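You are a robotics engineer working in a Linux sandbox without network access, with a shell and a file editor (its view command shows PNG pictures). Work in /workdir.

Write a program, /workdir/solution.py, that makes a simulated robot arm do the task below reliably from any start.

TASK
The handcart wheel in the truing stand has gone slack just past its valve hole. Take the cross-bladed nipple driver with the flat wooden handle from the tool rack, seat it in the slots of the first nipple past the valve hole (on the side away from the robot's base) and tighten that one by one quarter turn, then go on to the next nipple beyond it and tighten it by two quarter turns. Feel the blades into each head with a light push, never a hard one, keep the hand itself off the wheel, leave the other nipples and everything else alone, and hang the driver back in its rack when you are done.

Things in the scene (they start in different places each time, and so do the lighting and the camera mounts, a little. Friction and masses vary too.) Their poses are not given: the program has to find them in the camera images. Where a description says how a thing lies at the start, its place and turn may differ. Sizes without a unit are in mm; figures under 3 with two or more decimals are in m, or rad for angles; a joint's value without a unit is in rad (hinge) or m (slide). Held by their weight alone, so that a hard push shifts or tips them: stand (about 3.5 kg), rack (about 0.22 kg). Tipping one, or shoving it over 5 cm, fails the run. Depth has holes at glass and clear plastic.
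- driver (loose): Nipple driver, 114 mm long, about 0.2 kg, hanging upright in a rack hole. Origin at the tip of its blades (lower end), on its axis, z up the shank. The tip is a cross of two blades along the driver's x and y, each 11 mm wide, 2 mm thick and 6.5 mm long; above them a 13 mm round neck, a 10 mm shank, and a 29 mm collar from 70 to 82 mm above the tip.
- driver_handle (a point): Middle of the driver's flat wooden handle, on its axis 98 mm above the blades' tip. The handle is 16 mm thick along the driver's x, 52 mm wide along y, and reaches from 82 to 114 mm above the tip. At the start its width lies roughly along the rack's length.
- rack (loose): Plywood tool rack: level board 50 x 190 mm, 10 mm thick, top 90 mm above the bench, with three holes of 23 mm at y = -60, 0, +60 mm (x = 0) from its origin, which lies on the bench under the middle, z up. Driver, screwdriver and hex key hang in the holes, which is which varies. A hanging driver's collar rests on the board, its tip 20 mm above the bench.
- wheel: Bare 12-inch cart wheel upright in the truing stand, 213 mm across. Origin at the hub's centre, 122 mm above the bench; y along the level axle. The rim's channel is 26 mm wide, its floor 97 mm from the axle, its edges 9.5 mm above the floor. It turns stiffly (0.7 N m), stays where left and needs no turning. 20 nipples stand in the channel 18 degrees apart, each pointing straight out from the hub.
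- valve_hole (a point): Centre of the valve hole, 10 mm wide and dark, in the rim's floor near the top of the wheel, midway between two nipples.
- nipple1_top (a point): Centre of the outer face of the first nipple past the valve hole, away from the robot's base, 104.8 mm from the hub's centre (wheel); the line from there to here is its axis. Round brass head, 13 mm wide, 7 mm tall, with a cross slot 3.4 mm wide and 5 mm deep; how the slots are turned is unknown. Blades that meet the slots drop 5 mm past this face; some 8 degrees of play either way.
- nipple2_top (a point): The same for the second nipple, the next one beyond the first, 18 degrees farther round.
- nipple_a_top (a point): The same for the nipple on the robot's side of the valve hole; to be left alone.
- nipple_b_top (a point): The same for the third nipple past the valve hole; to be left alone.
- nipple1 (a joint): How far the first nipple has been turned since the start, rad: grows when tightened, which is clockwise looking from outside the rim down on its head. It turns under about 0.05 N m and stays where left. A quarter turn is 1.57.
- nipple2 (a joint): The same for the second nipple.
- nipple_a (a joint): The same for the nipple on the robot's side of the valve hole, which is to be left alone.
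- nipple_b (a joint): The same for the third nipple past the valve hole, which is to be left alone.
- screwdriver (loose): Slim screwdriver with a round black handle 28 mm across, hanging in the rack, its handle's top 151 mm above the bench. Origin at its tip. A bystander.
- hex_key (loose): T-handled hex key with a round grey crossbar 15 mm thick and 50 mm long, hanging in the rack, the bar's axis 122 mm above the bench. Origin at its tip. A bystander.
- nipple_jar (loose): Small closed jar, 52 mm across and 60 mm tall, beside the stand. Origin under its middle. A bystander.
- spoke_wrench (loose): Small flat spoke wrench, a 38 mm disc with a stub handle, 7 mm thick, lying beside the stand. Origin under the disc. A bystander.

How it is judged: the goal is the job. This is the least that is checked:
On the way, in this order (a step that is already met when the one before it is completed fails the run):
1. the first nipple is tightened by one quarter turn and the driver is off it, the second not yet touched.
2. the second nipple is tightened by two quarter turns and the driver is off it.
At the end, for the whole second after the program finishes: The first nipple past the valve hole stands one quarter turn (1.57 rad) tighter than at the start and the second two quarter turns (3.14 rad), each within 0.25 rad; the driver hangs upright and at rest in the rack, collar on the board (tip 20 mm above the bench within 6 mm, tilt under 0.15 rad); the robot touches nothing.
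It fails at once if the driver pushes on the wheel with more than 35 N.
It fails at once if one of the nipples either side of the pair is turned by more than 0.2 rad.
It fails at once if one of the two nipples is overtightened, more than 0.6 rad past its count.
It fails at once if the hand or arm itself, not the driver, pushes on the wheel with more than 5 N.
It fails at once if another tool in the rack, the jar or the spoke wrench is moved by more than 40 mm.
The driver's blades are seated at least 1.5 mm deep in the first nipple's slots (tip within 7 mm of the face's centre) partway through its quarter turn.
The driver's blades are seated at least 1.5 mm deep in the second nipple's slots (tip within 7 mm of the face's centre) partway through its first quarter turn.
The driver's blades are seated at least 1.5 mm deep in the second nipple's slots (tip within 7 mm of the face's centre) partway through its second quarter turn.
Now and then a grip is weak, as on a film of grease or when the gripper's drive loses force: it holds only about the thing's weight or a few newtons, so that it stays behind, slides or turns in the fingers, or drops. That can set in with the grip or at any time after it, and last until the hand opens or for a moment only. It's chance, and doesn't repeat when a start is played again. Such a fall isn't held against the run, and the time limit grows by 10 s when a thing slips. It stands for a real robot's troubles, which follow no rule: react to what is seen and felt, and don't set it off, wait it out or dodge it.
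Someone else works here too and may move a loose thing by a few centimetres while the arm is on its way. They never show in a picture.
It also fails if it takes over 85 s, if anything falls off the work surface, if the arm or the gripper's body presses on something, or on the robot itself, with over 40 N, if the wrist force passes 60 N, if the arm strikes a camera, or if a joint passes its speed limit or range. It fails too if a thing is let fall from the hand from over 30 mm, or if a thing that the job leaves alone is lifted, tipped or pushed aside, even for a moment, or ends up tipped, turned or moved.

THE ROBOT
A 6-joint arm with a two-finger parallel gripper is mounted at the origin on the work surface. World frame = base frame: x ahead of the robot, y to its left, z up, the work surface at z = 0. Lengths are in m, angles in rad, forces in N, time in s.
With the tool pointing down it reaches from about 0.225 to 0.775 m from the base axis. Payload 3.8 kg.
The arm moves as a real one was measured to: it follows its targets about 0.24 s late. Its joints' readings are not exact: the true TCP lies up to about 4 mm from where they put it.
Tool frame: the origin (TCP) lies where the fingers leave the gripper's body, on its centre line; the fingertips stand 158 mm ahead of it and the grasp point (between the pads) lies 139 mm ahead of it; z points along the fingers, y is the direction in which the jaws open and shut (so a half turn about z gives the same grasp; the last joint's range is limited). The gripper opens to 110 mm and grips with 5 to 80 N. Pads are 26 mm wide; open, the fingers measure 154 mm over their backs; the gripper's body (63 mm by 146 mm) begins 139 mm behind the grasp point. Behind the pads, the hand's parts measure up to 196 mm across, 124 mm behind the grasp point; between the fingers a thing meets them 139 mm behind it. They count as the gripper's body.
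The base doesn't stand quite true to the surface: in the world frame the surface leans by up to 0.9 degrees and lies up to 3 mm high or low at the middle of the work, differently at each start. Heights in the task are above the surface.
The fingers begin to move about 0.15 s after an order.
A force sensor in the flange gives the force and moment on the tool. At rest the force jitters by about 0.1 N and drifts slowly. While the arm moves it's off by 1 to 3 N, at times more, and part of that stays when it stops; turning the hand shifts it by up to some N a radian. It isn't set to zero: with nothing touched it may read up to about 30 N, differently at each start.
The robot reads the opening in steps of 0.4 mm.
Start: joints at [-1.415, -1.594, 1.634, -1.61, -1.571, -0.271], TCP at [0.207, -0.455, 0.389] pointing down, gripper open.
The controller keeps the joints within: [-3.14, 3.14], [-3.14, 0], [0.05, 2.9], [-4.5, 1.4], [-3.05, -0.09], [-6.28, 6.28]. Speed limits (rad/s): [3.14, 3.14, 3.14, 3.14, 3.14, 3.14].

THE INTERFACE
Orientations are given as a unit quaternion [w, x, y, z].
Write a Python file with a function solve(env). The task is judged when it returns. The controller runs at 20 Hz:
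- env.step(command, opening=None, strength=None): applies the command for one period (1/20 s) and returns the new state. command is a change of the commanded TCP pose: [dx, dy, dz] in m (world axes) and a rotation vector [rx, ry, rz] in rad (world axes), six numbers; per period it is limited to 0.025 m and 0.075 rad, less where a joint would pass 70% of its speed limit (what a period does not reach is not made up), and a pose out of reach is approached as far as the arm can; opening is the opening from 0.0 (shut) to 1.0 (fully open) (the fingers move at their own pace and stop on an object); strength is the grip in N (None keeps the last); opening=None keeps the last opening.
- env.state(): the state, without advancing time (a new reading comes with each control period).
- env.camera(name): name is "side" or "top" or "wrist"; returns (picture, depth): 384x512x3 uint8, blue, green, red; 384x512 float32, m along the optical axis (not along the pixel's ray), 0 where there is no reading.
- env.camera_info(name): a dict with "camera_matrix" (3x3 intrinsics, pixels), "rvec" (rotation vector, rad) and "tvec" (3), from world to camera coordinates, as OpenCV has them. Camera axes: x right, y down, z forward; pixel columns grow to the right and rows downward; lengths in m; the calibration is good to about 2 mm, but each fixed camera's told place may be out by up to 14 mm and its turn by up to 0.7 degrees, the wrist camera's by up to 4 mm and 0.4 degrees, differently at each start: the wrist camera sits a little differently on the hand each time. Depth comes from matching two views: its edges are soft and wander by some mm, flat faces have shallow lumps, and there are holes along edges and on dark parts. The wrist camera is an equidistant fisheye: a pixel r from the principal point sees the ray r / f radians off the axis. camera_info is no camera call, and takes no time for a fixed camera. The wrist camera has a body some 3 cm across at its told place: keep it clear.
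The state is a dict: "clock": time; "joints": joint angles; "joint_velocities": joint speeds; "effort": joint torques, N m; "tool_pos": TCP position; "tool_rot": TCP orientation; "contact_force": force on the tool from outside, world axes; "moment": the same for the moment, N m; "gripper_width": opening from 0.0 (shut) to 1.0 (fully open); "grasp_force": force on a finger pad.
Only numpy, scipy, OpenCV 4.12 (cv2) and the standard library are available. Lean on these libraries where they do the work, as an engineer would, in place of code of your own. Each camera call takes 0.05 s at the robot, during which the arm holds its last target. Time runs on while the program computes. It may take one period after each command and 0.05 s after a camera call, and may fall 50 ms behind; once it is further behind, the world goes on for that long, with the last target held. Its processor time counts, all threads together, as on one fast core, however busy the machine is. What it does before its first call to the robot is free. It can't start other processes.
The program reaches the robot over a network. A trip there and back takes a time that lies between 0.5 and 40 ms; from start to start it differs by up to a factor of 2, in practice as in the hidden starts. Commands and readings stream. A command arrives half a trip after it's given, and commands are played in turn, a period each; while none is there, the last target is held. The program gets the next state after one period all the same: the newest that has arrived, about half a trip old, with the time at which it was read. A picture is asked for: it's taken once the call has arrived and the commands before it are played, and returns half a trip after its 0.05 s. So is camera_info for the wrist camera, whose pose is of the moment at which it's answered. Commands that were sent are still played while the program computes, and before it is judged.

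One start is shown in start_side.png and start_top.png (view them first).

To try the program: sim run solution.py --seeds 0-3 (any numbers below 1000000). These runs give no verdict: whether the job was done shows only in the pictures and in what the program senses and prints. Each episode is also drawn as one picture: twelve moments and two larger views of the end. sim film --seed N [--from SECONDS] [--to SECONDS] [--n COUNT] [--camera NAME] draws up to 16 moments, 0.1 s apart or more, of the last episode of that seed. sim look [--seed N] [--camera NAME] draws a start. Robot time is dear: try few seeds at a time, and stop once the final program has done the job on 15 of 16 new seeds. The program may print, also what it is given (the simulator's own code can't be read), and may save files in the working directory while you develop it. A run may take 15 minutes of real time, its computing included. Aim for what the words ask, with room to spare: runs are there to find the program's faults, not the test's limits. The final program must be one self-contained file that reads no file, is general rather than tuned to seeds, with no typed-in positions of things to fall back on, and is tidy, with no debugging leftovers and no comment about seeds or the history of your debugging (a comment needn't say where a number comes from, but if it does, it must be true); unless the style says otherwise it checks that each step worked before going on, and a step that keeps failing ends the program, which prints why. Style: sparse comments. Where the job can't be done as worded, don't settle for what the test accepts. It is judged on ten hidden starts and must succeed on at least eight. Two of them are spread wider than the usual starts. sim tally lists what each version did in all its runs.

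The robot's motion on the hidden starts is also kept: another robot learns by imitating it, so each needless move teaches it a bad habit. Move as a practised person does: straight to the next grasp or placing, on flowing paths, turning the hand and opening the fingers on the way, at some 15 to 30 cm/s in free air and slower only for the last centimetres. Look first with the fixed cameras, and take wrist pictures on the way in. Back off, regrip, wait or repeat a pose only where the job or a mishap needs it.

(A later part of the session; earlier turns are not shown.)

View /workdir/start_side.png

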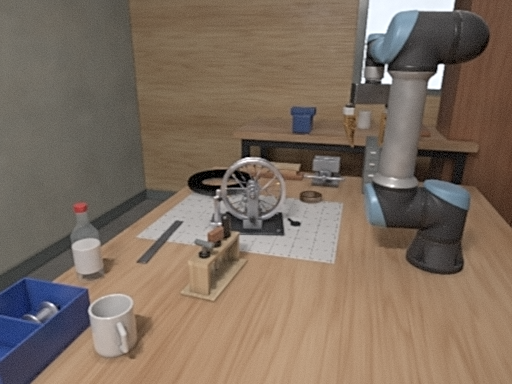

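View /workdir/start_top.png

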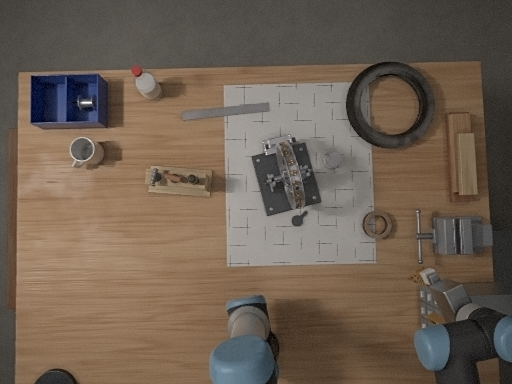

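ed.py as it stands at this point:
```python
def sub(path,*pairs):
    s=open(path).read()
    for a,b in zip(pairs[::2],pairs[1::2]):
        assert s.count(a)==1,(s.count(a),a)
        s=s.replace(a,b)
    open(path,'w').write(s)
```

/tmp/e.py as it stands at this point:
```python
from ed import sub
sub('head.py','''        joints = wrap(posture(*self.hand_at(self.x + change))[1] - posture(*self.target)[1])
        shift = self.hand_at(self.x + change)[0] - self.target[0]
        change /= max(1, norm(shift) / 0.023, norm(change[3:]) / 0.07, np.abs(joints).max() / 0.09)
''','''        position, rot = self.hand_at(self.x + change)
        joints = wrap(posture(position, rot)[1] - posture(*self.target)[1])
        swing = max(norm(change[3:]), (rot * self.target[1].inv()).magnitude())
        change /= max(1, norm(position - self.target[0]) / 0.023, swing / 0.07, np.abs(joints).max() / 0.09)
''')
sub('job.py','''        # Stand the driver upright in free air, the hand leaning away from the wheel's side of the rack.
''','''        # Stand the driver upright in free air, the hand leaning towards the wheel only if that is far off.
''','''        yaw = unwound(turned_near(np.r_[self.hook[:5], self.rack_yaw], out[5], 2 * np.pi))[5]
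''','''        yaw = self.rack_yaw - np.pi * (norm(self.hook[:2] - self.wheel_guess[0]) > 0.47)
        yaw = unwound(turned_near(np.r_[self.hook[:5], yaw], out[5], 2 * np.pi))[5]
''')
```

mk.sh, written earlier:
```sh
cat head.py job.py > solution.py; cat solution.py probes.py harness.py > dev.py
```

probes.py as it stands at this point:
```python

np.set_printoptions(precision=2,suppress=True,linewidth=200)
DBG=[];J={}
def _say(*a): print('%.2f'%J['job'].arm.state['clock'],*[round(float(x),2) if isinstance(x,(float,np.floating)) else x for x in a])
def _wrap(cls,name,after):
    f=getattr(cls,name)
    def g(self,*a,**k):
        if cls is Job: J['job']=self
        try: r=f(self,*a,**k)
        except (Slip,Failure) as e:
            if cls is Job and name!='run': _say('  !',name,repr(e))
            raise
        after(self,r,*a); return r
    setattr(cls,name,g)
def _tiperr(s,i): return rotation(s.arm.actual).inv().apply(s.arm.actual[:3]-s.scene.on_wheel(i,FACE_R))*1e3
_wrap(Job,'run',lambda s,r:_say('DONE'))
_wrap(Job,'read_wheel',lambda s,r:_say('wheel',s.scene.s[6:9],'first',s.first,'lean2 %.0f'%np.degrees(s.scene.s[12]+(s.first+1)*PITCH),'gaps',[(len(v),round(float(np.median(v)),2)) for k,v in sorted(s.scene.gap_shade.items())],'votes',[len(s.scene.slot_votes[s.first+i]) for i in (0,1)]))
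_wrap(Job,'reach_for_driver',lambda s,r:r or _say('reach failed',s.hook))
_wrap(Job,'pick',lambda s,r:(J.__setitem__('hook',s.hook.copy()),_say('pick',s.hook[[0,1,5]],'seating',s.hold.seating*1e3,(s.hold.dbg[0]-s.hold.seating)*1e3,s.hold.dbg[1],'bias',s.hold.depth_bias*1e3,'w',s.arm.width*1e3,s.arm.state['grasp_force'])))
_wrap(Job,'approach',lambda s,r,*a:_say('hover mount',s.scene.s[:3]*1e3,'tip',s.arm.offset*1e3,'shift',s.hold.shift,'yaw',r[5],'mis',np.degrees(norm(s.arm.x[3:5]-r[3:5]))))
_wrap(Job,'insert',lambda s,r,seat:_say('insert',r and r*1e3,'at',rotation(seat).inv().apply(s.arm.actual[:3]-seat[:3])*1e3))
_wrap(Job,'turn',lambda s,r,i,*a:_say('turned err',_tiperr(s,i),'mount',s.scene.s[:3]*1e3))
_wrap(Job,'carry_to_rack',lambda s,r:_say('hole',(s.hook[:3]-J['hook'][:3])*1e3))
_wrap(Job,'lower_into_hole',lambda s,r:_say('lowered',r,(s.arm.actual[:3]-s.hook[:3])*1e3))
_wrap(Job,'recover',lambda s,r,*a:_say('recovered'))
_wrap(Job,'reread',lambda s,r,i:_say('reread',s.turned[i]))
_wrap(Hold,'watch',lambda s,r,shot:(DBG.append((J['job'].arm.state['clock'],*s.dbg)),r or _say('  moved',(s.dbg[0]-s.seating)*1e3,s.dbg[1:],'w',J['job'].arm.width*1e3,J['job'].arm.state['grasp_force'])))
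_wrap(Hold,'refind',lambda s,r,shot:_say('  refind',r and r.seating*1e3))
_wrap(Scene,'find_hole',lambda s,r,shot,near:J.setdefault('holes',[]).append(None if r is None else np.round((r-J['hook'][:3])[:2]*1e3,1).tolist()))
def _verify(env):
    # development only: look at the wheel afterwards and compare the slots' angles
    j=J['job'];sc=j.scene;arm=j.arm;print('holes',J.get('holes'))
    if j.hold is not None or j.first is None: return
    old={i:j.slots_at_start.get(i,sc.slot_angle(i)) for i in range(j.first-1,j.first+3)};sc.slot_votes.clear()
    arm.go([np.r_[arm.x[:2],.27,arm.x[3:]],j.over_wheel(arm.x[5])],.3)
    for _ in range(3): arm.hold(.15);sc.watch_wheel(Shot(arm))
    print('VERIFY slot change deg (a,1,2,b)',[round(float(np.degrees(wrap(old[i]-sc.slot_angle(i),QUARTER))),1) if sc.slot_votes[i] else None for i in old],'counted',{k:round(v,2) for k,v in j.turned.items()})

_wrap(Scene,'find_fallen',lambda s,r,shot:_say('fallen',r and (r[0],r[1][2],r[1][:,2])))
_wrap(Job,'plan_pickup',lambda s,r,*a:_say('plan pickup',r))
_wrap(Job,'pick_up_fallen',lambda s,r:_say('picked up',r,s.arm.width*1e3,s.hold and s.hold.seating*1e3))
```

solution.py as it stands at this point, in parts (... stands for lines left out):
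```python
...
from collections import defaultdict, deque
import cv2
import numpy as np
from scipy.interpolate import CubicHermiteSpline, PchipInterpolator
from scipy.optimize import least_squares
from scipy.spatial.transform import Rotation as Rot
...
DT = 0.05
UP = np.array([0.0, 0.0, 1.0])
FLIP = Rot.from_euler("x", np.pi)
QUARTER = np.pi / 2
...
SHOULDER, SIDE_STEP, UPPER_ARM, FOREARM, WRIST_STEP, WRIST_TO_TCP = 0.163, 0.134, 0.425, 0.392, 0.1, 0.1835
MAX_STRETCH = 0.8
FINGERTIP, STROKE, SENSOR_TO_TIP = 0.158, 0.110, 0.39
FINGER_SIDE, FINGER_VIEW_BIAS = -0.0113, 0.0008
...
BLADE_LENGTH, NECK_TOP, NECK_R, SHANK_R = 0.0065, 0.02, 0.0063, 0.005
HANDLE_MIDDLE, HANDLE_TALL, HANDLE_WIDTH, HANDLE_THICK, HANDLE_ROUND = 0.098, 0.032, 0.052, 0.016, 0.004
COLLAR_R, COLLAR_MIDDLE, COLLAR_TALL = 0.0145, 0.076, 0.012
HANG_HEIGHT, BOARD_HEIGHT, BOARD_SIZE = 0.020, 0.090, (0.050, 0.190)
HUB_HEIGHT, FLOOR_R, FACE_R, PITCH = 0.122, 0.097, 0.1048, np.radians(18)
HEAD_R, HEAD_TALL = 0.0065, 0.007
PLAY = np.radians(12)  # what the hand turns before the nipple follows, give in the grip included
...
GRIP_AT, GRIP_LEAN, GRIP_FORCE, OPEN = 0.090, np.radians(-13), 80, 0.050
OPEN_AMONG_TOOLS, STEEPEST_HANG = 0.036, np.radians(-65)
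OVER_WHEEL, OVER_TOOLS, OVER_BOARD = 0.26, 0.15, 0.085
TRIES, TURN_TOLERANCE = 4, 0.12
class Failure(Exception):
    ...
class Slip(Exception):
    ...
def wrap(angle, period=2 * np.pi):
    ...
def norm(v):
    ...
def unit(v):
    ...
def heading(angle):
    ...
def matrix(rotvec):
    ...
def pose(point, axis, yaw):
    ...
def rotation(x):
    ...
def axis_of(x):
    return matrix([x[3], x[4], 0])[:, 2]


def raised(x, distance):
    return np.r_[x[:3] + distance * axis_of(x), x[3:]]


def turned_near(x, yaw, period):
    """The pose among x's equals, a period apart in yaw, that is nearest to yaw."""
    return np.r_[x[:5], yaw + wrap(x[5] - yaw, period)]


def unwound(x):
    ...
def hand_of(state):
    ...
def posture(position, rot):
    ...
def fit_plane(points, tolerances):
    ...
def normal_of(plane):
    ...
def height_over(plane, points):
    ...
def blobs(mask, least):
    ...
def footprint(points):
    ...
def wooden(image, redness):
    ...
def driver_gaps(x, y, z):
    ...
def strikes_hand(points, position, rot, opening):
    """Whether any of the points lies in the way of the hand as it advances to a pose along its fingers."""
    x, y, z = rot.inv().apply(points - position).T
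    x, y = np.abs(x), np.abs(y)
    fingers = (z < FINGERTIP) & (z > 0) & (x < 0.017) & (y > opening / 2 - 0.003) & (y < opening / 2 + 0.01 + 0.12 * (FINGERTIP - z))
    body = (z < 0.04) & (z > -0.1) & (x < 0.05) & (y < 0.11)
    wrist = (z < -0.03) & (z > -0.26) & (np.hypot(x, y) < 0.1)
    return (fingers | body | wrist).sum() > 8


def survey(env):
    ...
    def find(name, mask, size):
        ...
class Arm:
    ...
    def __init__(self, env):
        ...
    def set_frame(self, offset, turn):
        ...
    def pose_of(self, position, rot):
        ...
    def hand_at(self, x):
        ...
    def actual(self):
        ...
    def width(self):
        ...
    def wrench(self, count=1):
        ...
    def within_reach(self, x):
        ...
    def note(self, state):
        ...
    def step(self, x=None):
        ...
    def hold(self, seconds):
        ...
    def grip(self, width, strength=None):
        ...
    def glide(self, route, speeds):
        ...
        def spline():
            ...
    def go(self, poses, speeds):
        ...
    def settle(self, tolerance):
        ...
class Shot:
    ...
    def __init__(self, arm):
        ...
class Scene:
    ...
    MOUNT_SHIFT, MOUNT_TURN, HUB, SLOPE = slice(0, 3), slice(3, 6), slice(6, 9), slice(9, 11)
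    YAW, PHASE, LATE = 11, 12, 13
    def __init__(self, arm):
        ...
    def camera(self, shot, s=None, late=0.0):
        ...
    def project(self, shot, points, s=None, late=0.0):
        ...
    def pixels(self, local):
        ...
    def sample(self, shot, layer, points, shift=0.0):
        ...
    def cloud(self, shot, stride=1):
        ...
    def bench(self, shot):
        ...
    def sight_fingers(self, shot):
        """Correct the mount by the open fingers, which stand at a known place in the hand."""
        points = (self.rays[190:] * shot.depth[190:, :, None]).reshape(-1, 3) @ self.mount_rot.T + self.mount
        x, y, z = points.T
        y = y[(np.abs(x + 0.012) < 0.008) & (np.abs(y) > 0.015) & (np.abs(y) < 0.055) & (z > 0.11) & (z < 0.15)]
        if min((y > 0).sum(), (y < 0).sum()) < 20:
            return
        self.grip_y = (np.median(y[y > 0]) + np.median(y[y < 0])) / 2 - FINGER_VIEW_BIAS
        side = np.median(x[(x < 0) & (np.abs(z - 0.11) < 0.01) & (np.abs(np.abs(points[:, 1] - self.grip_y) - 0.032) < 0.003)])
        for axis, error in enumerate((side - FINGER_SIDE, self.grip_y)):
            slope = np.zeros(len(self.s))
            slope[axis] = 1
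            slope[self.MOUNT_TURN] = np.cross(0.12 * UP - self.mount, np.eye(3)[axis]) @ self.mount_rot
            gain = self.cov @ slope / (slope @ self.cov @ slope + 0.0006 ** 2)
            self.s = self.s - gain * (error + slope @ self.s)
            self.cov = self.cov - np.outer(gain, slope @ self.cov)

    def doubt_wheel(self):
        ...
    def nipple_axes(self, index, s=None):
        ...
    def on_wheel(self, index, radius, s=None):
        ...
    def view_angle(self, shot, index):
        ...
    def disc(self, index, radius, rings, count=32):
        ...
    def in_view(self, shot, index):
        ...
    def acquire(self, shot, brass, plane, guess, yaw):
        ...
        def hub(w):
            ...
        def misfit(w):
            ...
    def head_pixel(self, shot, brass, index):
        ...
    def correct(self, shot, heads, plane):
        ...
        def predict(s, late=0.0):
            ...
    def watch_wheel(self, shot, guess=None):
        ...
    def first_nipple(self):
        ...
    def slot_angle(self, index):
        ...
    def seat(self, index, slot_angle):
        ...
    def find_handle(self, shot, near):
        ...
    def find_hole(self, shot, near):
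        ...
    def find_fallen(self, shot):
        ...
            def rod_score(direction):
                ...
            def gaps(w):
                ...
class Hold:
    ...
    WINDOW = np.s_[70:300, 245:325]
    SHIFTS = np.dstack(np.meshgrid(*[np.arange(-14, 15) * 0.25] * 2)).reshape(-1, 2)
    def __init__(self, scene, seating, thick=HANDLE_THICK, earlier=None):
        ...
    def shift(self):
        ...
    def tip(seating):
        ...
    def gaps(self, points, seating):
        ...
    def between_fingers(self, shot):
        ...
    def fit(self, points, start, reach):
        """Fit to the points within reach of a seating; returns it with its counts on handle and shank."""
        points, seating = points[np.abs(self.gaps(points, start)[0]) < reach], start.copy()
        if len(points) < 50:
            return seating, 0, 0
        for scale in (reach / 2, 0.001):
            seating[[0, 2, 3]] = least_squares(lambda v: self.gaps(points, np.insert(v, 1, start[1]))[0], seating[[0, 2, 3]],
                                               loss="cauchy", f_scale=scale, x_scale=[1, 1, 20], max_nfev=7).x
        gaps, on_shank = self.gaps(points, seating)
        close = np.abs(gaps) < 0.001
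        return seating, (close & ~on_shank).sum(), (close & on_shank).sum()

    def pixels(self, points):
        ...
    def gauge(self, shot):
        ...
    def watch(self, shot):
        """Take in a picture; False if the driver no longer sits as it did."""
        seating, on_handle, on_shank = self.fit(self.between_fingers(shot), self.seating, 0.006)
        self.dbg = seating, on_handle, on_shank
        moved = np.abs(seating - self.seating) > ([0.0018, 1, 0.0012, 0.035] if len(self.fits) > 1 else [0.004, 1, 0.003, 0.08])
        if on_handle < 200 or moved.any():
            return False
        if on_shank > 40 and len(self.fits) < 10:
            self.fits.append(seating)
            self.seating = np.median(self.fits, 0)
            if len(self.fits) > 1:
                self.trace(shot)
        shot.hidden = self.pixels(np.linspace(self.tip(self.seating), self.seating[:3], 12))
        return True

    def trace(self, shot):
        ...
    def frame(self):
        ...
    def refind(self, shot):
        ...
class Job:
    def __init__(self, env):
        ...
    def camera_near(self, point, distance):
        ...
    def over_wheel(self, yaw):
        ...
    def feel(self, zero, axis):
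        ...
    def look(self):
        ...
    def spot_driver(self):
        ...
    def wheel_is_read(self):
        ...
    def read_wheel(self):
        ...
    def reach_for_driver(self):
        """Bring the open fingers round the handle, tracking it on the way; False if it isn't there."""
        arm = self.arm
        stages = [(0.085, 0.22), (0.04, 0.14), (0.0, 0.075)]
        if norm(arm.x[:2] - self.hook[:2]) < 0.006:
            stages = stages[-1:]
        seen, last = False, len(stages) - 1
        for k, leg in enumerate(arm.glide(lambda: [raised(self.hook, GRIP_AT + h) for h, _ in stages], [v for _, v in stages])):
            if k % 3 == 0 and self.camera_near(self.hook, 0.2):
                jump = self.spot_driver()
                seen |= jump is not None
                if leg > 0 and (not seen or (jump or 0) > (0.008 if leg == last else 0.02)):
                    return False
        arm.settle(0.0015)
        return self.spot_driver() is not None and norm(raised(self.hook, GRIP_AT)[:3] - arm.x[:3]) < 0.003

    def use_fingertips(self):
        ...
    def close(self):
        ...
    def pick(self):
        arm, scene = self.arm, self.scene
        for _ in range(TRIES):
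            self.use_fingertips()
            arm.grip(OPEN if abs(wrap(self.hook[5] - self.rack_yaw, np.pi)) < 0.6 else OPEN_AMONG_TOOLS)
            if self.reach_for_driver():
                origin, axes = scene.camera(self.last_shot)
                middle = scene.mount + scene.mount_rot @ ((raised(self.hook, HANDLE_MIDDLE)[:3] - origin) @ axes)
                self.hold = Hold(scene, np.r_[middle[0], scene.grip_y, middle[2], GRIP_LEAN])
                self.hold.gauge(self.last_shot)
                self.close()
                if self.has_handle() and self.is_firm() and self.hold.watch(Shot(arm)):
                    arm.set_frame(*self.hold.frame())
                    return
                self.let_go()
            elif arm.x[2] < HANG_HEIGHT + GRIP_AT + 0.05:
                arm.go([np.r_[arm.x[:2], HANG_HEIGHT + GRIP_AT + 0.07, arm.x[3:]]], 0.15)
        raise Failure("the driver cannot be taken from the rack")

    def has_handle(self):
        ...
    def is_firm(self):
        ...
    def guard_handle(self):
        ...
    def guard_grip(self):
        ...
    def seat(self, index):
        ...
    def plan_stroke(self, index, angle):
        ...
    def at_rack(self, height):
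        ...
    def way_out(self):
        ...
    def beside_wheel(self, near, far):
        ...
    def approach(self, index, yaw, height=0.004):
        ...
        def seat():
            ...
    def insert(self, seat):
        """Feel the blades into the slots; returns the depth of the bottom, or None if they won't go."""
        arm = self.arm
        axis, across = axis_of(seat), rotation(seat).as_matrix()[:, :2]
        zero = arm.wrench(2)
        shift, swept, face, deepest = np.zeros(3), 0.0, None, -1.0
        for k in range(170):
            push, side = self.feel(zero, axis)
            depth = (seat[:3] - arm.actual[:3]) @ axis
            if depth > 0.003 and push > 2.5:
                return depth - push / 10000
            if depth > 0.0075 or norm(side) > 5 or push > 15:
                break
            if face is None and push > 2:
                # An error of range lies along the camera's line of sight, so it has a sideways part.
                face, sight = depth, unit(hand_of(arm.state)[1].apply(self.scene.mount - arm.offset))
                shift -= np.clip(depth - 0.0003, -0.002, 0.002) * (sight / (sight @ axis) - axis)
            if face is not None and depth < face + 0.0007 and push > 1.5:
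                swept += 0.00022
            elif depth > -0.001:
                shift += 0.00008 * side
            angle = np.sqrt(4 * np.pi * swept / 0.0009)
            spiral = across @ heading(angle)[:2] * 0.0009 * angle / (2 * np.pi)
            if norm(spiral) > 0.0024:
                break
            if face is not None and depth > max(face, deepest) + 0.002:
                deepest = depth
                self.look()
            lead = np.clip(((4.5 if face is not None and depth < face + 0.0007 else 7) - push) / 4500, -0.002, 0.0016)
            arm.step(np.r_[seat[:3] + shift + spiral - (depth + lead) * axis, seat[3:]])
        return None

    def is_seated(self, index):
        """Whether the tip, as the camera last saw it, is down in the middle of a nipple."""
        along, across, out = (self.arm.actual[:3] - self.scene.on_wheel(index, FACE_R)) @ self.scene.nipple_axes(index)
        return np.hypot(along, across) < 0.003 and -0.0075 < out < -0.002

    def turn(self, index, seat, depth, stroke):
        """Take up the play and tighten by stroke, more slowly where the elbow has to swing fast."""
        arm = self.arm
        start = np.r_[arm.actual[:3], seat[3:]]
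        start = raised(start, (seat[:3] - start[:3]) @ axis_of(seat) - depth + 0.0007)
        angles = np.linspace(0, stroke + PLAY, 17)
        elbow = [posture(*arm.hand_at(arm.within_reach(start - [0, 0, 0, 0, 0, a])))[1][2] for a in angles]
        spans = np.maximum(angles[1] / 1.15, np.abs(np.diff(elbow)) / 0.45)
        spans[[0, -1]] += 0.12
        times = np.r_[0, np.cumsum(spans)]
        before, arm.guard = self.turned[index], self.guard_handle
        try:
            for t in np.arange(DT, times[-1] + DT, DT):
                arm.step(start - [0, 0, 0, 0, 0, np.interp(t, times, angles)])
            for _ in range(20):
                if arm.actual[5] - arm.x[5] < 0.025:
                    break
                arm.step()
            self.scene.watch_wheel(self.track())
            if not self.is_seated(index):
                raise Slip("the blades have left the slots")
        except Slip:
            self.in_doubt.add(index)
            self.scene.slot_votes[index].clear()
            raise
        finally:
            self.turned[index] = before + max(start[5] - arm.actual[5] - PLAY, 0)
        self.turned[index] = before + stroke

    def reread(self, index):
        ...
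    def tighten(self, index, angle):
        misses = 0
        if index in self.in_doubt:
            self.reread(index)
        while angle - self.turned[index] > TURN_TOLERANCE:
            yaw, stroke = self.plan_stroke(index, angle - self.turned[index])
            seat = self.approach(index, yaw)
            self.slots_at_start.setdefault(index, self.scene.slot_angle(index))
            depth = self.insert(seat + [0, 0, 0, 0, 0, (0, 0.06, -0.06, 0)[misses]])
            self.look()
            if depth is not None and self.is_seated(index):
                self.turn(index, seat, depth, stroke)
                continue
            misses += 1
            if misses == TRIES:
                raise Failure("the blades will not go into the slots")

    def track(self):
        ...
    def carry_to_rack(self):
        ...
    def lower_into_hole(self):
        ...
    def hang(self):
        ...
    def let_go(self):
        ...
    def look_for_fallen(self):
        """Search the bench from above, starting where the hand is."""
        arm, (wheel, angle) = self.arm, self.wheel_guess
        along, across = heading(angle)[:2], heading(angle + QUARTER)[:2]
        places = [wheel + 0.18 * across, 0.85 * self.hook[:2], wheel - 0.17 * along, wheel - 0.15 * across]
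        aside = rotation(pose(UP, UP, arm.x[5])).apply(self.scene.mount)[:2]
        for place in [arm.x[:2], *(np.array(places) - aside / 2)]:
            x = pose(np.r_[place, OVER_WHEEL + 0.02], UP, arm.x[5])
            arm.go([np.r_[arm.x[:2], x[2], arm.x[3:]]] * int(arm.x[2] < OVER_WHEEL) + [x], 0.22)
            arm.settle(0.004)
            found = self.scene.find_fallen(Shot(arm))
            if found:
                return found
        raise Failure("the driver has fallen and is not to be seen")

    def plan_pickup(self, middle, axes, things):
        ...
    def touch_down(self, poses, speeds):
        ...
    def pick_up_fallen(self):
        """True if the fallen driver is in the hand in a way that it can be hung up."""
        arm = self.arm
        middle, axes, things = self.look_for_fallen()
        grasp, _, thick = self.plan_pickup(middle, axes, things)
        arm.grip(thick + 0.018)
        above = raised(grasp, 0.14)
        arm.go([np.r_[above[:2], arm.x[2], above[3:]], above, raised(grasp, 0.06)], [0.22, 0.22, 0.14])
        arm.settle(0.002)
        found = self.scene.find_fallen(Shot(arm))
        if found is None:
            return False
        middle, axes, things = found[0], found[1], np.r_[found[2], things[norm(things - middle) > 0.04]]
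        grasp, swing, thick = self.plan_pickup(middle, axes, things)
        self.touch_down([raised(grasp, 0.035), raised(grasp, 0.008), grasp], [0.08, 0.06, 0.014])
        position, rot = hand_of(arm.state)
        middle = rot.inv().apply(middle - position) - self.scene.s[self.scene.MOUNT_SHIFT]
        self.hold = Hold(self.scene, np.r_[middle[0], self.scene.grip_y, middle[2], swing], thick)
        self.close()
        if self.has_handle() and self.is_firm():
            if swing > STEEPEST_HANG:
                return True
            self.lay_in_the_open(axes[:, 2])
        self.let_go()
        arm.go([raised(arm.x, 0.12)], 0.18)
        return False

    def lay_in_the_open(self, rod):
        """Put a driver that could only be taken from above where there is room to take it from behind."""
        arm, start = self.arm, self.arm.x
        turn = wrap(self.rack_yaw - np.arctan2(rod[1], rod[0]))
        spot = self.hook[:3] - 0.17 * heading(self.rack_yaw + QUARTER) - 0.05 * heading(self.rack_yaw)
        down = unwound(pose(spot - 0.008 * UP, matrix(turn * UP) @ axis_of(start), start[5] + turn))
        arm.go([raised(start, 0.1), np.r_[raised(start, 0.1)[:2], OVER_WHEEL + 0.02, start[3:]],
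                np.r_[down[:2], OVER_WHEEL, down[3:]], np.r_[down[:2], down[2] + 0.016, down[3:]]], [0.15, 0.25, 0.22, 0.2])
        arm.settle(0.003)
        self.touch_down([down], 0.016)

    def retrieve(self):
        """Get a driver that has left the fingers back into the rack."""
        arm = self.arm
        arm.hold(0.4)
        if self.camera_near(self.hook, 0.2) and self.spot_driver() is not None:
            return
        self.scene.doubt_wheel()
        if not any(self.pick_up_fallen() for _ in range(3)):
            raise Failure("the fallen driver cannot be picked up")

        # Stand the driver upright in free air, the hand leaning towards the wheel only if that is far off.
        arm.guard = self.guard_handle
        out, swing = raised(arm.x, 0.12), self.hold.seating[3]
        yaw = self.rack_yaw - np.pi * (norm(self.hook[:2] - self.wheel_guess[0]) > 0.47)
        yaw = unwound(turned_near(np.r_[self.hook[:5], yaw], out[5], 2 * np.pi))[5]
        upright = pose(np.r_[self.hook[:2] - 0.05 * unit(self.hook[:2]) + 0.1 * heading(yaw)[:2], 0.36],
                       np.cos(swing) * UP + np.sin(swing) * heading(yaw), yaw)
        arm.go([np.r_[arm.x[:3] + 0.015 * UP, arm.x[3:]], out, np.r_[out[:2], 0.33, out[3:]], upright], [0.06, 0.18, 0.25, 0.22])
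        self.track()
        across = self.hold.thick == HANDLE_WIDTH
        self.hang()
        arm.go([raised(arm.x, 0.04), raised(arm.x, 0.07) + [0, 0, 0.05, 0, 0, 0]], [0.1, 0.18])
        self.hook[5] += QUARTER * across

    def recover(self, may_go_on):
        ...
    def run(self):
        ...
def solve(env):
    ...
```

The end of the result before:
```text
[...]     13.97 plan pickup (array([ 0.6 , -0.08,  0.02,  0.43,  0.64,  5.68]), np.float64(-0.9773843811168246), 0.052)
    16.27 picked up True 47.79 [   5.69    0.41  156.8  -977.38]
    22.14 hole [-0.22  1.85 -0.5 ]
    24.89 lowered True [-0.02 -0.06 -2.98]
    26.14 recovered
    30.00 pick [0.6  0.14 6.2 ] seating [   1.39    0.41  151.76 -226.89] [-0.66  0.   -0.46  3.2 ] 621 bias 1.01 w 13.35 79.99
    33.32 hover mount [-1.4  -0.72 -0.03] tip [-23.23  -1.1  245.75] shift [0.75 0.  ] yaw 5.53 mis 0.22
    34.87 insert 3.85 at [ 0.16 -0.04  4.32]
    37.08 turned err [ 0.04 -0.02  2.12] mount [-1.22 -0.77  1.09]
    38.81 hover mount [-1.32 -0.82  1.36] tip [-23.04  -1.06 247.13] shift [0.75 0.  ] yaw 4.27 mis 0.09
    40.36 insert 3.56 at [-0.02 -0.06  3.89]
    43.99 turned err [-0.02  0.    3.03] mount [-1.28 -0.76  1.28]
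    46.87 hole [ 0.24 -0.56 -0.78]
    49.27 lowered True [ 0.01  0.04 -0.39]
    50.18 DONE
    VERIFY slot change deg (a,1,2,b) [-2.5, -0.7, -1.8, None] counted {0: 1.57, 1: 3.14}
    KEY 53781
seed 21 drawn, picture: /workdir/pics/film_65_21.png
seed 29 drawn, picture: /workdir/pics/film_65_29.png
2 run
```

```bash
cd /workdir && cat > /tmp/e.py <<'E'
from ed import sub
sub('head.py','''        self.dbg = seating, on_handle, on_shank
''','',
'''    fingers = (z < FINGERTIP) & (z > 0) & (x < 0.017) & (y > opening / 2 - 0.003) & (y < opening / 2 + 0.01 + 0.12 * (FINGERTIP - z))
''','''    past_pad = y - opening / 2
    fingers = (z < FINGERTIP) & (z > 0) & (x < 0.017) & (past_pad > -0.003) & (past_pad < 0.01 + 0.12 * (FINGERTIP - z))
''')
sub('job.py','''        self.hook[5] += QUARTER * across
''','''        self.hook[5] += QUARTER * across * np.sign(np.pi - self.hook[5])
''','''            if depth > 0.003 and push > 2.5:''','''            if depth > 0.0027 and push > 2.5:''',
'''    def is_seated(self, index):''','''    def is_seated(self, index, least):''','''-0.0075 < out < -0.002''','''least < -out < 0.0075''',
'''            if not self.is_seated(index):''','''            if not self.is_seated(index, 0.001):''',
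'''and self.is_seated(index):''','''and self.is_seated(index, 0.002):''')
sub('probes.py','''_wrap(Job,'run',''','''_fit=Hold.fit
def _f(s,*a): s.dbg=_fit(s,*a); return s.dbg
Hold.fit=_f
_wrap(Job,'run',''')
E
PYTHONPATH=. python /tmp/e.py; sh mk.sh; awk 'length>120{print FILENAME":"FNR": "$0}' head.py job.py; python - <<'E'
import ast,re
s=open('solution.py').read()
t=ast.parse(s)
names=set()
for n in ast.walk(t):
    if isinstance(n,ast.Name): names.add(n.id)
    if isinstance(n,(ast.FunctionDef,ast.ClassDef)): names.add(n.name)
    if isinstance(n,ast.Attribute) and isinstance(n.ctx,ast.Store): names.add(n.attr)
print([n for n in names if len(re.findall(r'\b'+n+r'\b',s))<2])
E
python -m pyflakes solution.py; wc solution.py
```

```text
head.py:409:         side = np.median(x[(x < 0) & (np.abs(z - 0.11) < 0.01) & (np.abs(np.abs(points[:, 1] - self.grip_y) - 0.032) < 0.003)])
head.py:576:         for blob in blobs(wooden(shot.image, 0.07) & (np.abs(height_over(plane, points) - HANG_HEIGHT - top) < 0.004), 150):
head.py:624:                 return np.sum(norm(off) < 0.009) - 2 * np.sum((np.abs(norm(off) - 0.016) < 0.004) & (off[:, 2] > -0.002))
head.py:626:             rod = max((unit(heading(a) + rise * UP) for a in np.radians(np.arange(0, 360, 6)) for rise in (-0.25, -0.1, 0.1, 0.3)),
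head.py:637:             fits = [least_squares(lambda w: gaps(w)[0], np.r_[middle - drop * UP, 0, 0, roll], loss="cauchy", f_scale=0.002,
head.py:638:                                   x_scale=[1, 1, 1, 15, 15, 40], max_nfev=15) for roll, drop in ((0.3, 0), (-0.3, 0), (QUARTER, 0.012))]
head.py:683:         points = (self.scene.rays[self.WINDOW] * depth[..., None])[depth > 0] @ self.scene.mount_rot.T + self.scene.mount
head.py:692:             seating[[0, 2, 3]] = least_squares(lambda v: self.gaps(points, np.insert(v, 1, start[1]))[0], seating[[0, 2, 3]],
head.py:709:         moved = np.abs(seating - self.seating) > ([0.0018, 1, 0.0012, 0.035] if len(self.fits) > 1 else [0.004, 1, 0.003, 0.08])
head.py:733:         inner, outer = (cv2.remap(grey, (self.SHIFTS[:, None] + edge + d * normals).astype(np.float32), None, cv2.INTER_CUBIC)
job.py:88:         for k, leg in enumerate(arm.glide(lambda: [raised(self.hook, GRIP_AT + h) for h, _ in stages], [v for _, v in stages])):
job.py:154:                     options.append((abs(yaw - arm.x[5]) + 3 * (stroke < angle) + 150 * max(excess + 0.004, 0), yaw, stroke))
job.py:193:         for k, _ in enumerate(arm.glide(lambda: [*lead, raised(seat(), height + above), raised(seat(), height)], speeds)):
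job.py:312:         for k, _ in enumerate(arm.glide(lambda: [*lead, raised(self.hook, OVER_TOOLS), raised(self.hook, 0.078)], speeds + [0.27, 0.12])):
job.py:377:         rim = scene.s[scene.HUB] + np.array([r * scene.nipple_axes(i / 4)[:, 2] for i in range(80) for r in (0.09, 0.11, 0.115)])
job.py:386:             in_reach = 0.3 < posture(position, rot)[0] < MAX_STRETCH and norm((position - WRIST_TO_TCP * fingers)[:2]) > 0.22
job.py:434:                 np.r_[down[:2], OVER_WHEEL, down[3:]], np.r_[down[:2], down[2] + 0.016, down[3:]]], [0.15, 0.25, 0.22, 0.2])
job.py:455:         arm.go([np.r_[arm.x[:3] + 0.015 * UP, arm.x[3:]], out, np.r_[out[:2], 0.33, out[3:]], upright], [0.06, 0.18, 0.25, 0.22])
['set', 'sorted', 'staticmethod', 'bool']
 1279  7411 63221 solution.py
```

```bash
cd /workdir && cat > /tmp/e.py <<'E'
from ed import sub
sub('head.py','''        y = y[(np.abs(x + 0.012) < 0.008) & (np.abs(y) > 0.015) & (np.abs(y) < 0.055) & (z > 0.11) & (z < 0.15)]
        if min((y > 0).sum(), (y < 0).sum()) < 20:
            return
        self.grip_y = (np.median(y[y > 0]) + np.median(y[y < 0])) / 2 - FINGER_VIEW_BIAS
        side = np.median(x[(x < 0) & (np.abs(z - 0.11) < 0.01) & (np.abs(np.abs(points[:, 1] - self.grip_y) - 0.032) < 0.003)])
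''','''        seen = y[(np.abs(x + 0.012) < 0.008) & (np.abs(y) > 0.015) & (np.abs(y) < 0.055) & (z > 0.11) & (z < 0.15)]
        if min((seen > 0).sum(), (seen < 0).sum()) < 20:
            return
        self.grip_y = (np.median(seen[seen > 0]) + np.median(seen[seen < 0])) / 2 - FINGER_VIEW_BIAS
        side = np.median(x[(x < 0) & (np.abs(z - 0.11) < 0.01) & (np.abs(np.abs(y - self.grip_y) - 0.032) < 0.003)])
''','''        for blob in blobs(wooden(shot.image, 0.07) & (np.abs(height_over(plane, points) - HANG_HEIGHT - top) < 0.004), 150):
''','''        at_top = np.abs(height_over(plane, points) - HANG_HEIGHT - top) < 0.004
        for blob in blobs(wooden(shot.image, 0.07) & at_top, 150):
''','''                return np.sum(norm(off) < 0.009) - 2 * np.sum((np.abs(norm(off) - 0.016) < 0.004) & (off[:, 2] > -0.002))

            rod = max((unit(heading(a) + rise * UP) for a in np.radians(np.arange(0, 360, 6)) for rise in (-0.25, -0.1, 0.1, 0.3)),
                      key=rod_score)
''','''                beside = (np.abs(norm(off) - 0.016) < 0.004) & (off[:, 2] > -0.002)
                return np.sum(norm(off) < 0.009) - 2 * np.sum(beside)

            rod = max((unit(heading(angle) + rise * UP) for angle in np.radians(np.arange(0, 360, 6))
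                       for rise in (-0.25, -0.1, 0.1, 0.3)), key=rod_score)
''','''            fits = [least_squares(lambda w: gaps(w)[0], np.r_[middle - drop * UP, 0, 0, roll], loss="cauchy", f_scale=0.002,
                                  x_scale=[1, 1, 1, 15, 15, 40], max_nfev=15) for roll, drop in ((0.3, 0), (-0.3, 0), (QUARTER, 0.012))]
''','''            fits = [least_squares(lambda w: gaps(w)[0], np.r_[middle - drop * UP, 0, 0, roll], loss="cauchy",
                                  f_scale=0.002, x_scale=[1, 1, 1, 15, 15, 40], max_nfev=15)
                    for roll, drop in ((0.3, 0), (-0.3, 0), (QUARTER, 0.012))]
''','''        points = (self.scene.rays[self.WINDOW] * depth[..., None])[depth > 0] @ self.scene.mount_rot.T + self.scene.mount
''','''        local = (self.scene.rays[self.WINDOW] * depth[..., None])[depth > 0]
        points = local @ self.scene.mount_rot.T + self.scene.mount
''','''            seating[[0, 2, 3]] = least_squares(lambda v: self.gaps(points, np.insert(v, 1, start[1]))[0], seating[[0, 2, 3]],
                                               loss="cauchy", f_scale=scale, x_scale=[1, 1, 20], max_nfev=7).x
''','''            seating[free] = least_squares(lambda v: self.gaps(points, np.insert(v, 1, start[1]))[0], seating[free],
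                                          loss="cauchy", f_scale=scale, x_scale=[1, 1, 20], max_nfev=7).x
''','''        for scale in (reach / 2, 0.001):
''','''        free = [0, 2, 3]
        for scale in (reach / 2, 0.001):
''','''        moved = np.abs(seating - self.seating) > ([0.0018, 1, 0.0012, 0.035] if len(self.fits) > 1 else [0.004, 1, 0.003, 0.08])
        if on_handle < 200 or moved.any():
''','''        limits = [0.0018, 1, 0.0012, 0.035] if len(self.fits) > 1 else [0.004, 1, 0.003, 0.08]
        if on_handle < 200 or (np.abs(seating - self.seating) > limits).any():
''','''        inner, outer = (cv2.remap(grey, (self.SHIFTS[:, None] + edge + d * normals).astype(np.float32), None, cv2.INTER_CUBIC)
''','''        shifted = self.SHIFTS[:, None] + edge
        inner, outer = (cv2.remap(grey, (shifted + d * normals).astype(np.float32), None, cv2.INTER_CUBIC)
''')
sub('job.py','''        stages = [(0.085, 0.22), (0.04, 0.14), (0.0, 0.075)]
        if norm(arm.x[:2] - self.hook[:2]) < 0.006:
            stages = stages[-1:]
        seen, last = False, len(stages) - 1
        for k, leg in enumerate(arm.glide(lambda: [raised(self.hook, GRIP_AT + h) for h, _ in stages], [v for _, v in stages])):
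''','''        overhead = norm(arm.x[:2] - self.hook[:2]) < 0.006
        heights, speeds = ([0.0], [0.075]) if overhead else ([0.085, 0.04, 0.0], [0.22, 0.14, 0.075])
        seen, last = False, len(heights) - 1
        for k, leg in enumerate(arm.glide(lambda: [raised(self.hook, GRIP_AT + h) for h in heights], speeds)):
''','''                    options.append((abs(yaw - arm.x[5]) + 3 * (stroke < angle) + 150 * max(excess + 0.004, 0), yaw, stroke))
''','''                    cost = abs(yaw - arm.x[5]) + 3 * (stroke < angle) + 150 * max(excess + 0.004, 0)
                    options.append((cost, yaw, stroke))
''','''        for k, _ in enumerate(arm.glide(lambda: [*lead, raised(seat(), height + above), raised(seat(), height)], speeds)):
''','''        way = arm.glide(lambda: [*lead, raised(seat(), height + above), raised(seat(), height)], speeds)
        for k, _ in enumerate(way):
''','''        for k, _ in enumerate(arm.glide(lambda: [*lead, raised(self.hook, OVER_TOOLS), raised(self.hook, 0.078)], speeds + [0.27, 0.12])):
''','''        way = arm.glide(lambda: [*lead, raised(self.hook, OVER_TOOLS), raised(self.hook, 0.078)], speeds + [0.27, 0.12])
        for k, _ in enumerate(way):
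''','''        rim = scene.s[scene.HUB] + np.array([r * scene.nipple_axes(i / 4)[:, 2] for i in range(80) for r in (0.09, 0.11, 0.115)])
''','''        rim = np.array([scene.on_wheel(i / 4, radius) for i in range(80) for radius in (0.09, 0.11, 0.115)])
''','''            in_reach = 0.3 < posture(position, rot)[0] < MAX_STRETCH and norm((position - WRIST_TO_TCP * fingers)[:2]) > 0.22
''','''            wrist = position - WRIST_TO_TCP * fingers
            in_reach = 0.3 < posture(position, rot)[0] < MAX_STRETCH and norm(wrist[:2]) > 0.22
''','''        arm.go([raised(start, 0.1), np.r_[raised(start, 0.1)[:2], OVER_WHEEL + 0.02, start[3:]],
                np.r_[down[:2], OVER_WHEEL, down[3:]], np.r_[down[:2], down[2] + 0.016, down[3:]]], [0.15, 0.25, 0.22, 0.2])
''','''        out = raised(start, 0.1)
        arm.go([out, at_height(out, OVER_WHEEL + 0.02), at_height(down, OVER_WHEEL), at_height(down, down[2] + 0.016)],
               [0.15, 0.25, 0.22, 0.2])
''','''        arm.go([np.r_[arm.x[:3] + 0.015 * UP, arm.x[3:]], out, np.r_[out[:2], 0.33, out[3:]], upright], [0.06, 0.18, 0.25, 0.22])
''','''        arm.go([at_height(arm.x, arm.x[2] + 0.015), out, at_height(out, 0.33), upright], [0.06, 0.18, 0.25, 0.22])
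''','''arm.go([np.r_[arm.x[:2], HANG_HEIGHT + GRIP_AT + 0.07, arm.x[3:]]], 0.15)''','''arm.go([at_height(arm.x, HANG_HEIGHT + GRIP_AT + 0.07)], 0.15)''',
'''[np.r_[arm.x[:2], x[2], arm.x[3:]]] *''','''[at_height(arm.x, x[2])] *''',
'''[np.r_[above[:2], arm.x[2], above[3:]], above''','''[at_height(above, arm.x[2]), above''',
'''        grasp, swing, thick = self.plan_pickup(middle, axes, things)
        self.touch''','''        grasp, swing, thick = self.plan_pickup(middle, axes, things)
        self.touch''')
sub('head.py','''def turned_near(''','''def at_height(x, z):
    return np.r_[x[:2], z, x[3:]]


def turned_near(''')
E
PYTHONPATH=. python /tmp/e.py; sh mk.sh; awk 'length>120{print FILENAME":"FNR": "$0}' head.py job.py; python -m pyflakes solution.py
cat > mv.py <<'E'

# emulate a rack that is not where it was last seen
_c=Job.carry_to_rack
def _cc(s):
    if not J.get('mv'): J['mv']=1; a=int(s.hook[0]*1e6)%360; s.hook[:3]+=0.04*heading(np.radians(a)); print('MOVED',a)
    return _c(s)
Job.carry_to_rack=_cc
_sp=Job.spot_driver
def _ss(s):
    r=_sp(s)
    if r is not None and not J.get('mv0') and s.arm.x[2]<0.17:
        J['mv0']=1; s.hook[:3]+=0.03*heading(s.hook[0]*1e6); print('MOVED late')
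    return r
Job.spot_driver=_ss
E
cat dev.py mv.py > dev3.py; sim run dev3.py --seeds 30,31 | grep -v -E "printed|drawn"
```

```text
seed 30: ran (31.41 s, 0.12 s of it while the program computed)
  peaks (forces smoothed over 0.04 s; joint_speed as a share of its limit): {'wrist_N': 8.18, 'joint_speed': 0.44}
    3.36 wheel [ 0.61 -0.05  0.12] first -1 lean2 3 gaps [(6, -0.55), (6, 0.13), (5, 0.07), (2, 0.11)] votes [6, 6]
    MOVED late
    4.72 reach failed [ 0.69  0.21  0.02 -0.   -0.01  4.53]
    7.23 pick [0.69 0.21 4.52] seating [   0.41    0.69  151.43 -226.89] [-0.56  0.   -1.32 12.25] 675 bias 0.11 w 13.35 79.99
    10.44 hover mount [-1.4  -0.43 -1.02] tip [-23.09  -0.81 244.28] shift [0.   0.25] yaw 4.33 mis 0.03
    12.04 insert 4.87 at [0.06 0.13 5.4 ]
    14.26 turned err [ 0.14 -0.    4.5 ] mount [-1.54 -0.09 -1.07]
    15.85 hover mount [-1.57 -0.02 -1.67] tip [-22.91  -0.56 243.56] shift [0.   0.25] yaw 2.83 mis 0.03
    17.40 insert 4.57 at [ 0.09 -0.04  4.89]
    21.03 turned err [-0.16 -0.04  4.35] mount [-1.72  0.05 -1.77]
    MOVED 255
    24.11 hole [0.98 1.39 2.8 ]
    26.56 lowered True [-0.04 -0.01 -0.83]
    27.52 DONE
    holes [[1.6, 0.8], [1.4, 1.0], [0.8, 2.1], [0.7, 1.4], [0.5, -0.1], [1.2, 1.6], [1.8, 0.3], [0.4, 0.4], [-0.7, -1.0], [-0.4, -0.5], [1.1, 0.4], [0.9, 1.3], [1.2, 2.1]]
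    VERIFY slot change deg (a,1,2,b) [None, -0.2, -1.2, 6.1] counted {-1: 1.57, 0: 3.14}
    KEY 31100
seed 31: ran (35.63 s, 0.12 s of it while the program computed)
  peaks (forces smoothed over 0.04 s; joint_speed as a share of its limit): {'wrist_N': 9.9, 'joint_speed': 0.4}
    2.57 wheel [ 0.54 -0.23  0.13] first 0 lean2 14 gaps [(7, -0.85), (7, 0.1), (5, 0.0)] votes [7, 7]
    MOVED late
    5.12 reach failed [ 0.46  0.24  0.02  0.   -0.02  4.75]
    7.68 pick [0.46 0.25 4.75] seating [  -3.68   -0.79  150.77 -226.89] [ 0.22  0.   -0.77 25.73] 517 bias 0.55 w 13.35 79.98
    11.55 hover mount [ 3.4   0.35 -1.01] tip [-23.42  -1.17 244.52] shift [ 2.5 -0.5] yaw 4.66 mis 0.03
    13.20 insert 5.52 at [0.29 0.15 5.77]
    15.42 turned err [-0.37 -0.01  3.93] mount [3.74 1.13 0.37]
    18.30 hover mount [3.67 1.26 0.61] tip [-23.06  -0.37 246.12] shift [ 2.5 -0.5] yaw 1.4 mis 0.54
    20.25 insert 5.86 at [0.03 0.14 6.4 ]
    24.02 turned err [0.3  0.22 4.3 ] mount [3.55 1.44 1.44]
    MOVED 38
    27.67 hole [ 0.02  0.48 -1.3 ]
    30.12 lowered True [ 0.07  0.02 -0.3 ]
    31.03 DONE
    holes [None, None, [-0.4, 1.2], [-0.8, 0.4], [-0.0, -1.1], [-0.6, -0.1], [-0.3, 0.1], [0.4, 1.0], None]
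    VERIFY slot change deg (a,1,2,b) [-1.1, -0.0, 0.7, None] counted {0: 1.57, 1: 3.14}
    KEY 3106
2 run
```

```bash
cd /workdir && md5sum solution.py && sim run dev.py --seeds 100-107 | grep -v -E "printed|drawn|holes" | cut -c1-170
```

```text
f795c6401dd64b269cc7ef6ebfbfe6be  solution.py
seed 100: ran (30.24 s, 0.21 s of it while the program computed)
  peaks (forces smoothed over 0.04 s; joint_speed as a share of its limit): {'wrist_N': 6.12, 'joint_speed': 0.42}
    3.40 wheel [0.6  0.01 0.12] first -1 lean2 2 gaps [(4, -0.54), (5, 0.1), (5, 0.16)] votes [4, 5]
    6.17 pick [0.54 0.34 4.8 ] seating [   0.69    1.04  151.14 -226.89] [-0.7   0.   -0.36 27.23] 709 bias 1.07 w 13.35 79.99
    9.45 hover mount [-0.84 -1.22 -0.42] tip [-23.56  -0.54 245.08] shift [ 0.75 -0.25] yaw 4.98 mis 0.13
    11.20 insert 5.49 at [0.33 0.26 5.77]
    13.43 turned err [-0.23  0.08  4.9 ] mount [-0.66 -0.75 -0.34]
    15.03 hover mount [-0.83 -0.71  0.5 ] tip [-23.46  -0.08 245.98] shift [ 0.75 -0.25] yaw 3.64 mis 0.03
    16.88 insert 5.25 at [ 0.04 -0.01  5.76]
    20.51 turned err [-0.6  -0.2   4.76] mount [-1.13 -1.06  0.5 ]
    23.45 hole [ 0.87 -0.02  0.16]
    25.90 lowered True [ 0.07  0.04 -0.8 ]
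    26.86 DONE
    VERIFY slot change deg (a,1,2,b) [None, 0.7, -0.6, 0.2] counted {-1: 1.57, 0: 3.14}
    KEY 4637
seed 101: ran (30.2 s, 0.22 s of it while the program computed)
  peaks (forces smoothed over 0.04 s; joint_speed as a share of its limit): {'wrist_N': 9.59, 'joint_speed': 0.47}
    2.80 wheel [ 0.52 -0.14  0.12] first 0 lean2 8 gaps [(6, -0.9), (7, 0.04), (7, 0.05)] votes [5, 7]
    5.53 pick [0.44 0.26 4.73] seating [   0.95    0.86  151.04 -226.89] [-0.98  0.   -2.06 42.18] 615 bias -0.16 w 13.35 80.0
    9.13 hover mount [-0.24 -0.92 -0.05] tip [-23.29  -0.69 245.1 ] shift [1. 0.] yaw 5.48 mis 0.1
    10.78 insert 4.81 at [-0.01  0.04  5.22]
    13.00 turned err [ 0.1  -0.04  4.22] mount [-0.21 -0.96  0.12]
    14.51 hover mount [-0.22 -0.96  0.12] tip [-23.23  -0.66 245.28] shift [1. 0.] yaw 3.6 mis 0.05
    16.31 insert 4.93 at [ 0.12 -0.01  5.47]
    19.93 turned err [-0.57  0.31  4.64] mount [-0.41 -0.85  0.03]
    23.18 hole [ 0.07  0.44 -0.33]
    25.53 lowered True [0.16 0.11 0.14]
    26.50 DONE
    VERIFY slot change deg (a,1,2,b) [2.1, -1.2, -0.2, 0.0] counted {0: 1.57, 1: 3.14}
    KEY 36519
seed 102: ran (41.1 s, 0.19 s of it while the program computed)
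  peaks (forces smoothed over 0.04 s; joint_speed as a share of its limit): {'wrist_N': 7.09, 'joint_speed': 0.45}
    3.02 wheel [ 0.5  -0.1   0.12] first -1 lean2 3 gaps [(6, -0.77), (5, 0.07), (6, 0.04)] votes [5, 6]
    5.79 pick [0.53 0.3  4.67] seating [  -2.66    1.53  151.21 -226.89] [-0.02  0.   -1.69  9.67] 670 bias -0.31 w 13.7 80.0
    9.40 hover mount [ 2.99 -2.06  0.05] tip [-23.04  -0.43 245.37] shift [1.25 0.5 ] yaw 5.16 mis 0.01
    17.96 insert None at [ 1.62 -1.48  2.11]
    19.31 hover mount [ 2.63 -1.92 -1.49] tip [-23.13  -0.64 243.78] shift [1.25 0.5 ] yaw 5.16 mis 0.03
    20.98 insert 3.59 at [ 0.24 -0.54  4.21]
    23.20 turned err [-0.2  -0.17  3.28] mount [ 2.52 -1.91 -1.63]
    25.13 hover mount [ 2.77 -2.18 -3.41] tip [-22.98  -0.66 241.87] shift [1.25 0.5 ] yaw 2.76 mis 0.02
    26.73 insert 4.04 at [0.06 0.01 4.43]
    30.35 turned err [ 0.   -0.19  3.59] mount [ 2.7  -2.15 -3.49]
    33.57 hole [1.01 1.85 3.1 ]
    35.82 lowered True [-0.02  0.    0.69]
    36.77 DONE
    VERIFY slot change deg (a,1,2,b) [None, 0.1, -1.3, -1.1] counted {-1: 1.57, 0: 3.14}
    KEY 31779
seed 103: ran (30.42 s, 0.21 s of it while the program computed)
  peaks (forces smoothed over 0.04 s; joint_speed as a share of its limit): {'wrist_N': 9.43, 'joint_speed': 0.41}
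    3.16 wheel [ 0.55 -0.18  0.12] first -1 lean2 4 gaps [(7, -0.79), (6, 0.05), (7, 0.07)] votes [6, 7]
    5.73 pick [0.54 0.17 4.97] seating [   0.55   -1.08  151.03 -226.89] [-0.45  0.   -0.94 24.09] 652 bias 0.73 w 13.35 80.0
    9.12 hover mount [ 0.09  1.03 -0.3 ] tip [-23.62  -0.32 245.02] shift [0.75 0.5 ] yaw 4.19 mis 0.17
    10.77 insert 5.0 at [0.07 0.25 5.32]
    12.98 turned err [0.06 0.1  4.41] mount [ 0.11  1.15 -0.07]
    14.81 hover mount [0.15 1.16 0.07] tip [-23.48  -0.25 245.37] shift [0.75 0.5 ] yaw 1.91 mis 0.06
    16.46 insert 4.79 at [ 0.01 -0.01  5.14]
    20.08 turned err [0.05 0.04 4.51] mount [ 0.04  1.19 -0.05]
    23.07 hole [ 0.56  1.04 -0.37]
    25.38 lowered True [ 0.04 -0.02  0.45]
    26.28 DONE
    VERIFY slot change deg (a,1,2,b) [None, -0.8, -3.5, 0.7] counted {-1: 1.57, 0: 3.14}
    KEY 46394
seed 104: ran (32.79 s, 0.07 s of it while the program computed)
  peaks (forces smoothed over 0.04 s; joint_speed as a share of its limit): {'wrist_N': 9.53, 'joint_speed': 0.4}
    3.11 wheel [ 0.64 -0.13  0.12] first -1 lean2 7 gaps [(1, 0.04), (5, -0.78), (5, 0.06), (4, 0.04)] votes [5, 5]
    6.13 pick [0.44 0.24 4.73] seating [   0.27    1.73  150.9  -226.89] [-0.26  0.   -1.3  13.93] 703 bias 0.09 w 13.35 79.99
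    9.72 hover mount [-0.69 -1.91 -0.95] tip [-22.58  -0.34 244.1 ] shift [1.  0.5] yaw 4.26 mis 0.09
    11.38 insert 5.02 at [0.11 0.16 5.46]
    13.61 turned err [0.32 0.06 4.08] mount [-0.58 -1.94 -0.4 ]
    16.01 hover mount [-0.67 -2.24  0.3 ] tip [-22.56  -0.4  245.37] shift [1.  0.5] yaw 1.42 mis 0.38
    17.88 insert 5.34 at [0.59 0.19 5.75]
    21.81 turned err [0.03 0.06 4.43] mount [-0.71 -2.21  0.74]
    25.12 hole [ 0.57  0.95 -0.15]
    27.57 lowered True [-0.08  0.   -0.36]
    28.53 DONE
    VERIFY slot change deg (a,1,2,b) [0.3, 0.7, -0.7, None] counted {-1: 1.57, 0: 3.14}
    KEY 17494
seed 105: ran (29.1 s, 0.07 s of it while the program computed)
  peaks (forces smoothed over 0.04 s; joint_speed as a share of its limit): {'wrist_N': 7.64, 'joint_speed': 0.4}
    3.20 wheel [ 0.57 -0.11  0.13] first 0 lean2 12 gaps [(6, -0.74), (6, 0.08), (6, 0.04)] votes [6, 7]
    5.58 pick [0.5  0.06 4.89] seating [  -1.79   -1.89  151.05 -226.89] [ 0.    0.   -0.32  6.28] 565 bias 0.9 w 13.35 80.0
    8.33 hover mount [ 1.86  2.02 -0.33] tip [-23.77  -0.82 244.85] shift [1.25 0.5 ] yaw 4.63 mis 0.04
    9.98 insert 4.75 at [0.04 0.15 5.16]
    12.20 turned err [-0.51  0.25  3.43] mount [2.07 2.51 0.65]
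    14.40 hover mount [1.95 2.5  1.35] tip [-23.58  -0.48 246.49] shift [1.25 0.5 ] yaw 1.99 mis 1.12
    16.10 insert 4.91 at [-0.09  0.12  5.35]
    19.93 turned err [-0.03 -0.15  4.28] mount [1.91 2.47 1.58]
    22.34 hole [ 0.1   0.86 -1.18]
    24.69 lowered True [ 0.04 -0.04 -0.03]
    25.60 DONE
    VERIFY slot change deg (a,1,2,b) [-0.9, -0.1, 1.0, None] counted {0: 1.57, 1: 3.14}
    KEY 57190
seed 106: ran (35.23 s, 0.07 s of it while the program computed)
  peaks (forces smoothed over 0.04 s; joint_speed as a share of its limit): {'wrist_N': 5.44, 'joint_speed': 0.4}
    2.67 wheel [ 0.56 -0.2   0.13] first 0 lean2 18 gaps [(5, 0.07), (7, -0.63), (7, 0.11), (4, 0.07)] votes [7, 6]
    6.17 pick [0.65 0.27 4.26] seating [  -2.33    1.18  151.09 -226.89] [-0.49  0.    0.1  29.52] 613 bias 1.67 w 13.35 80.0
    6.22   ! approach Slip('the grip has gone weak')
    the grip has gone weak
    6.33   refind [  -3.15    1.18  151.45 -223.99]
    6.53 lowered True [ 0.09  0.9  -0.13]
    6.78 recovered
    7.93 pick [0.65 0.27 4.26] seating [  -2.07    1.18  150.16 -226.89] [-0.5   0.    0.58 40.94] 554 bias 1.54 w 11.24 80.0
    11.82 hover mount [ 1.79 -0.31  0.32] tip [-23.4   -0.43 245.53] shift [ 0.75 -0.25] yaw 3.81 mis 0.04
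    13.72 insert 6.19 at [ 0.05 -0.13  6.66]
    15.93 turned err [0.46 1.26 2.7 ] mount [ 2.47 -0.37  3.58]
    18.03 hover mount [ 1.87 -0.09  6.07] tip [-23.23  -0.66 251.24] shift [ 0.75 -0.25] yaw 1.24 mis 3.59
    19.93 insert 6.21 at [0.05 0.2  6.61]
    23.77 turned err [ 0.09 -0.08  5.44] mount [ 1.84 -0.17  6.24]
    27.27 hole [ 1.68  0.38 -4.88]
    29.72 lowered True [-0.06  0.08 -0.99]
    30.63 DONE
    VERIFY slot change deg (a,1,2,b) [0.7, -0.9, None, None] counted {0: 1.57, 1: 3.14}
    KEY 45799
    WEAK (6.22, 38) (6.42, 30) (6.53, 30) 6
seed 107: ran (10.12 s, 0.05 s of it while the program computed)
  peaks (forces smoothed over 0.04 s; joint_speed as a share of its limit): {'wrist_N': 1.67, 'joint_speed': 0.21}
    7.50   ! read_wheel Failure('the valve hole and the slots cannot be made out')
    stopped: the valve hole and the slots cannot be made out
    VERIFY slot change deg (a,1,2,b) [None, 0.2, -0.8, None] counted {}
    KEY 2079
8 run
```

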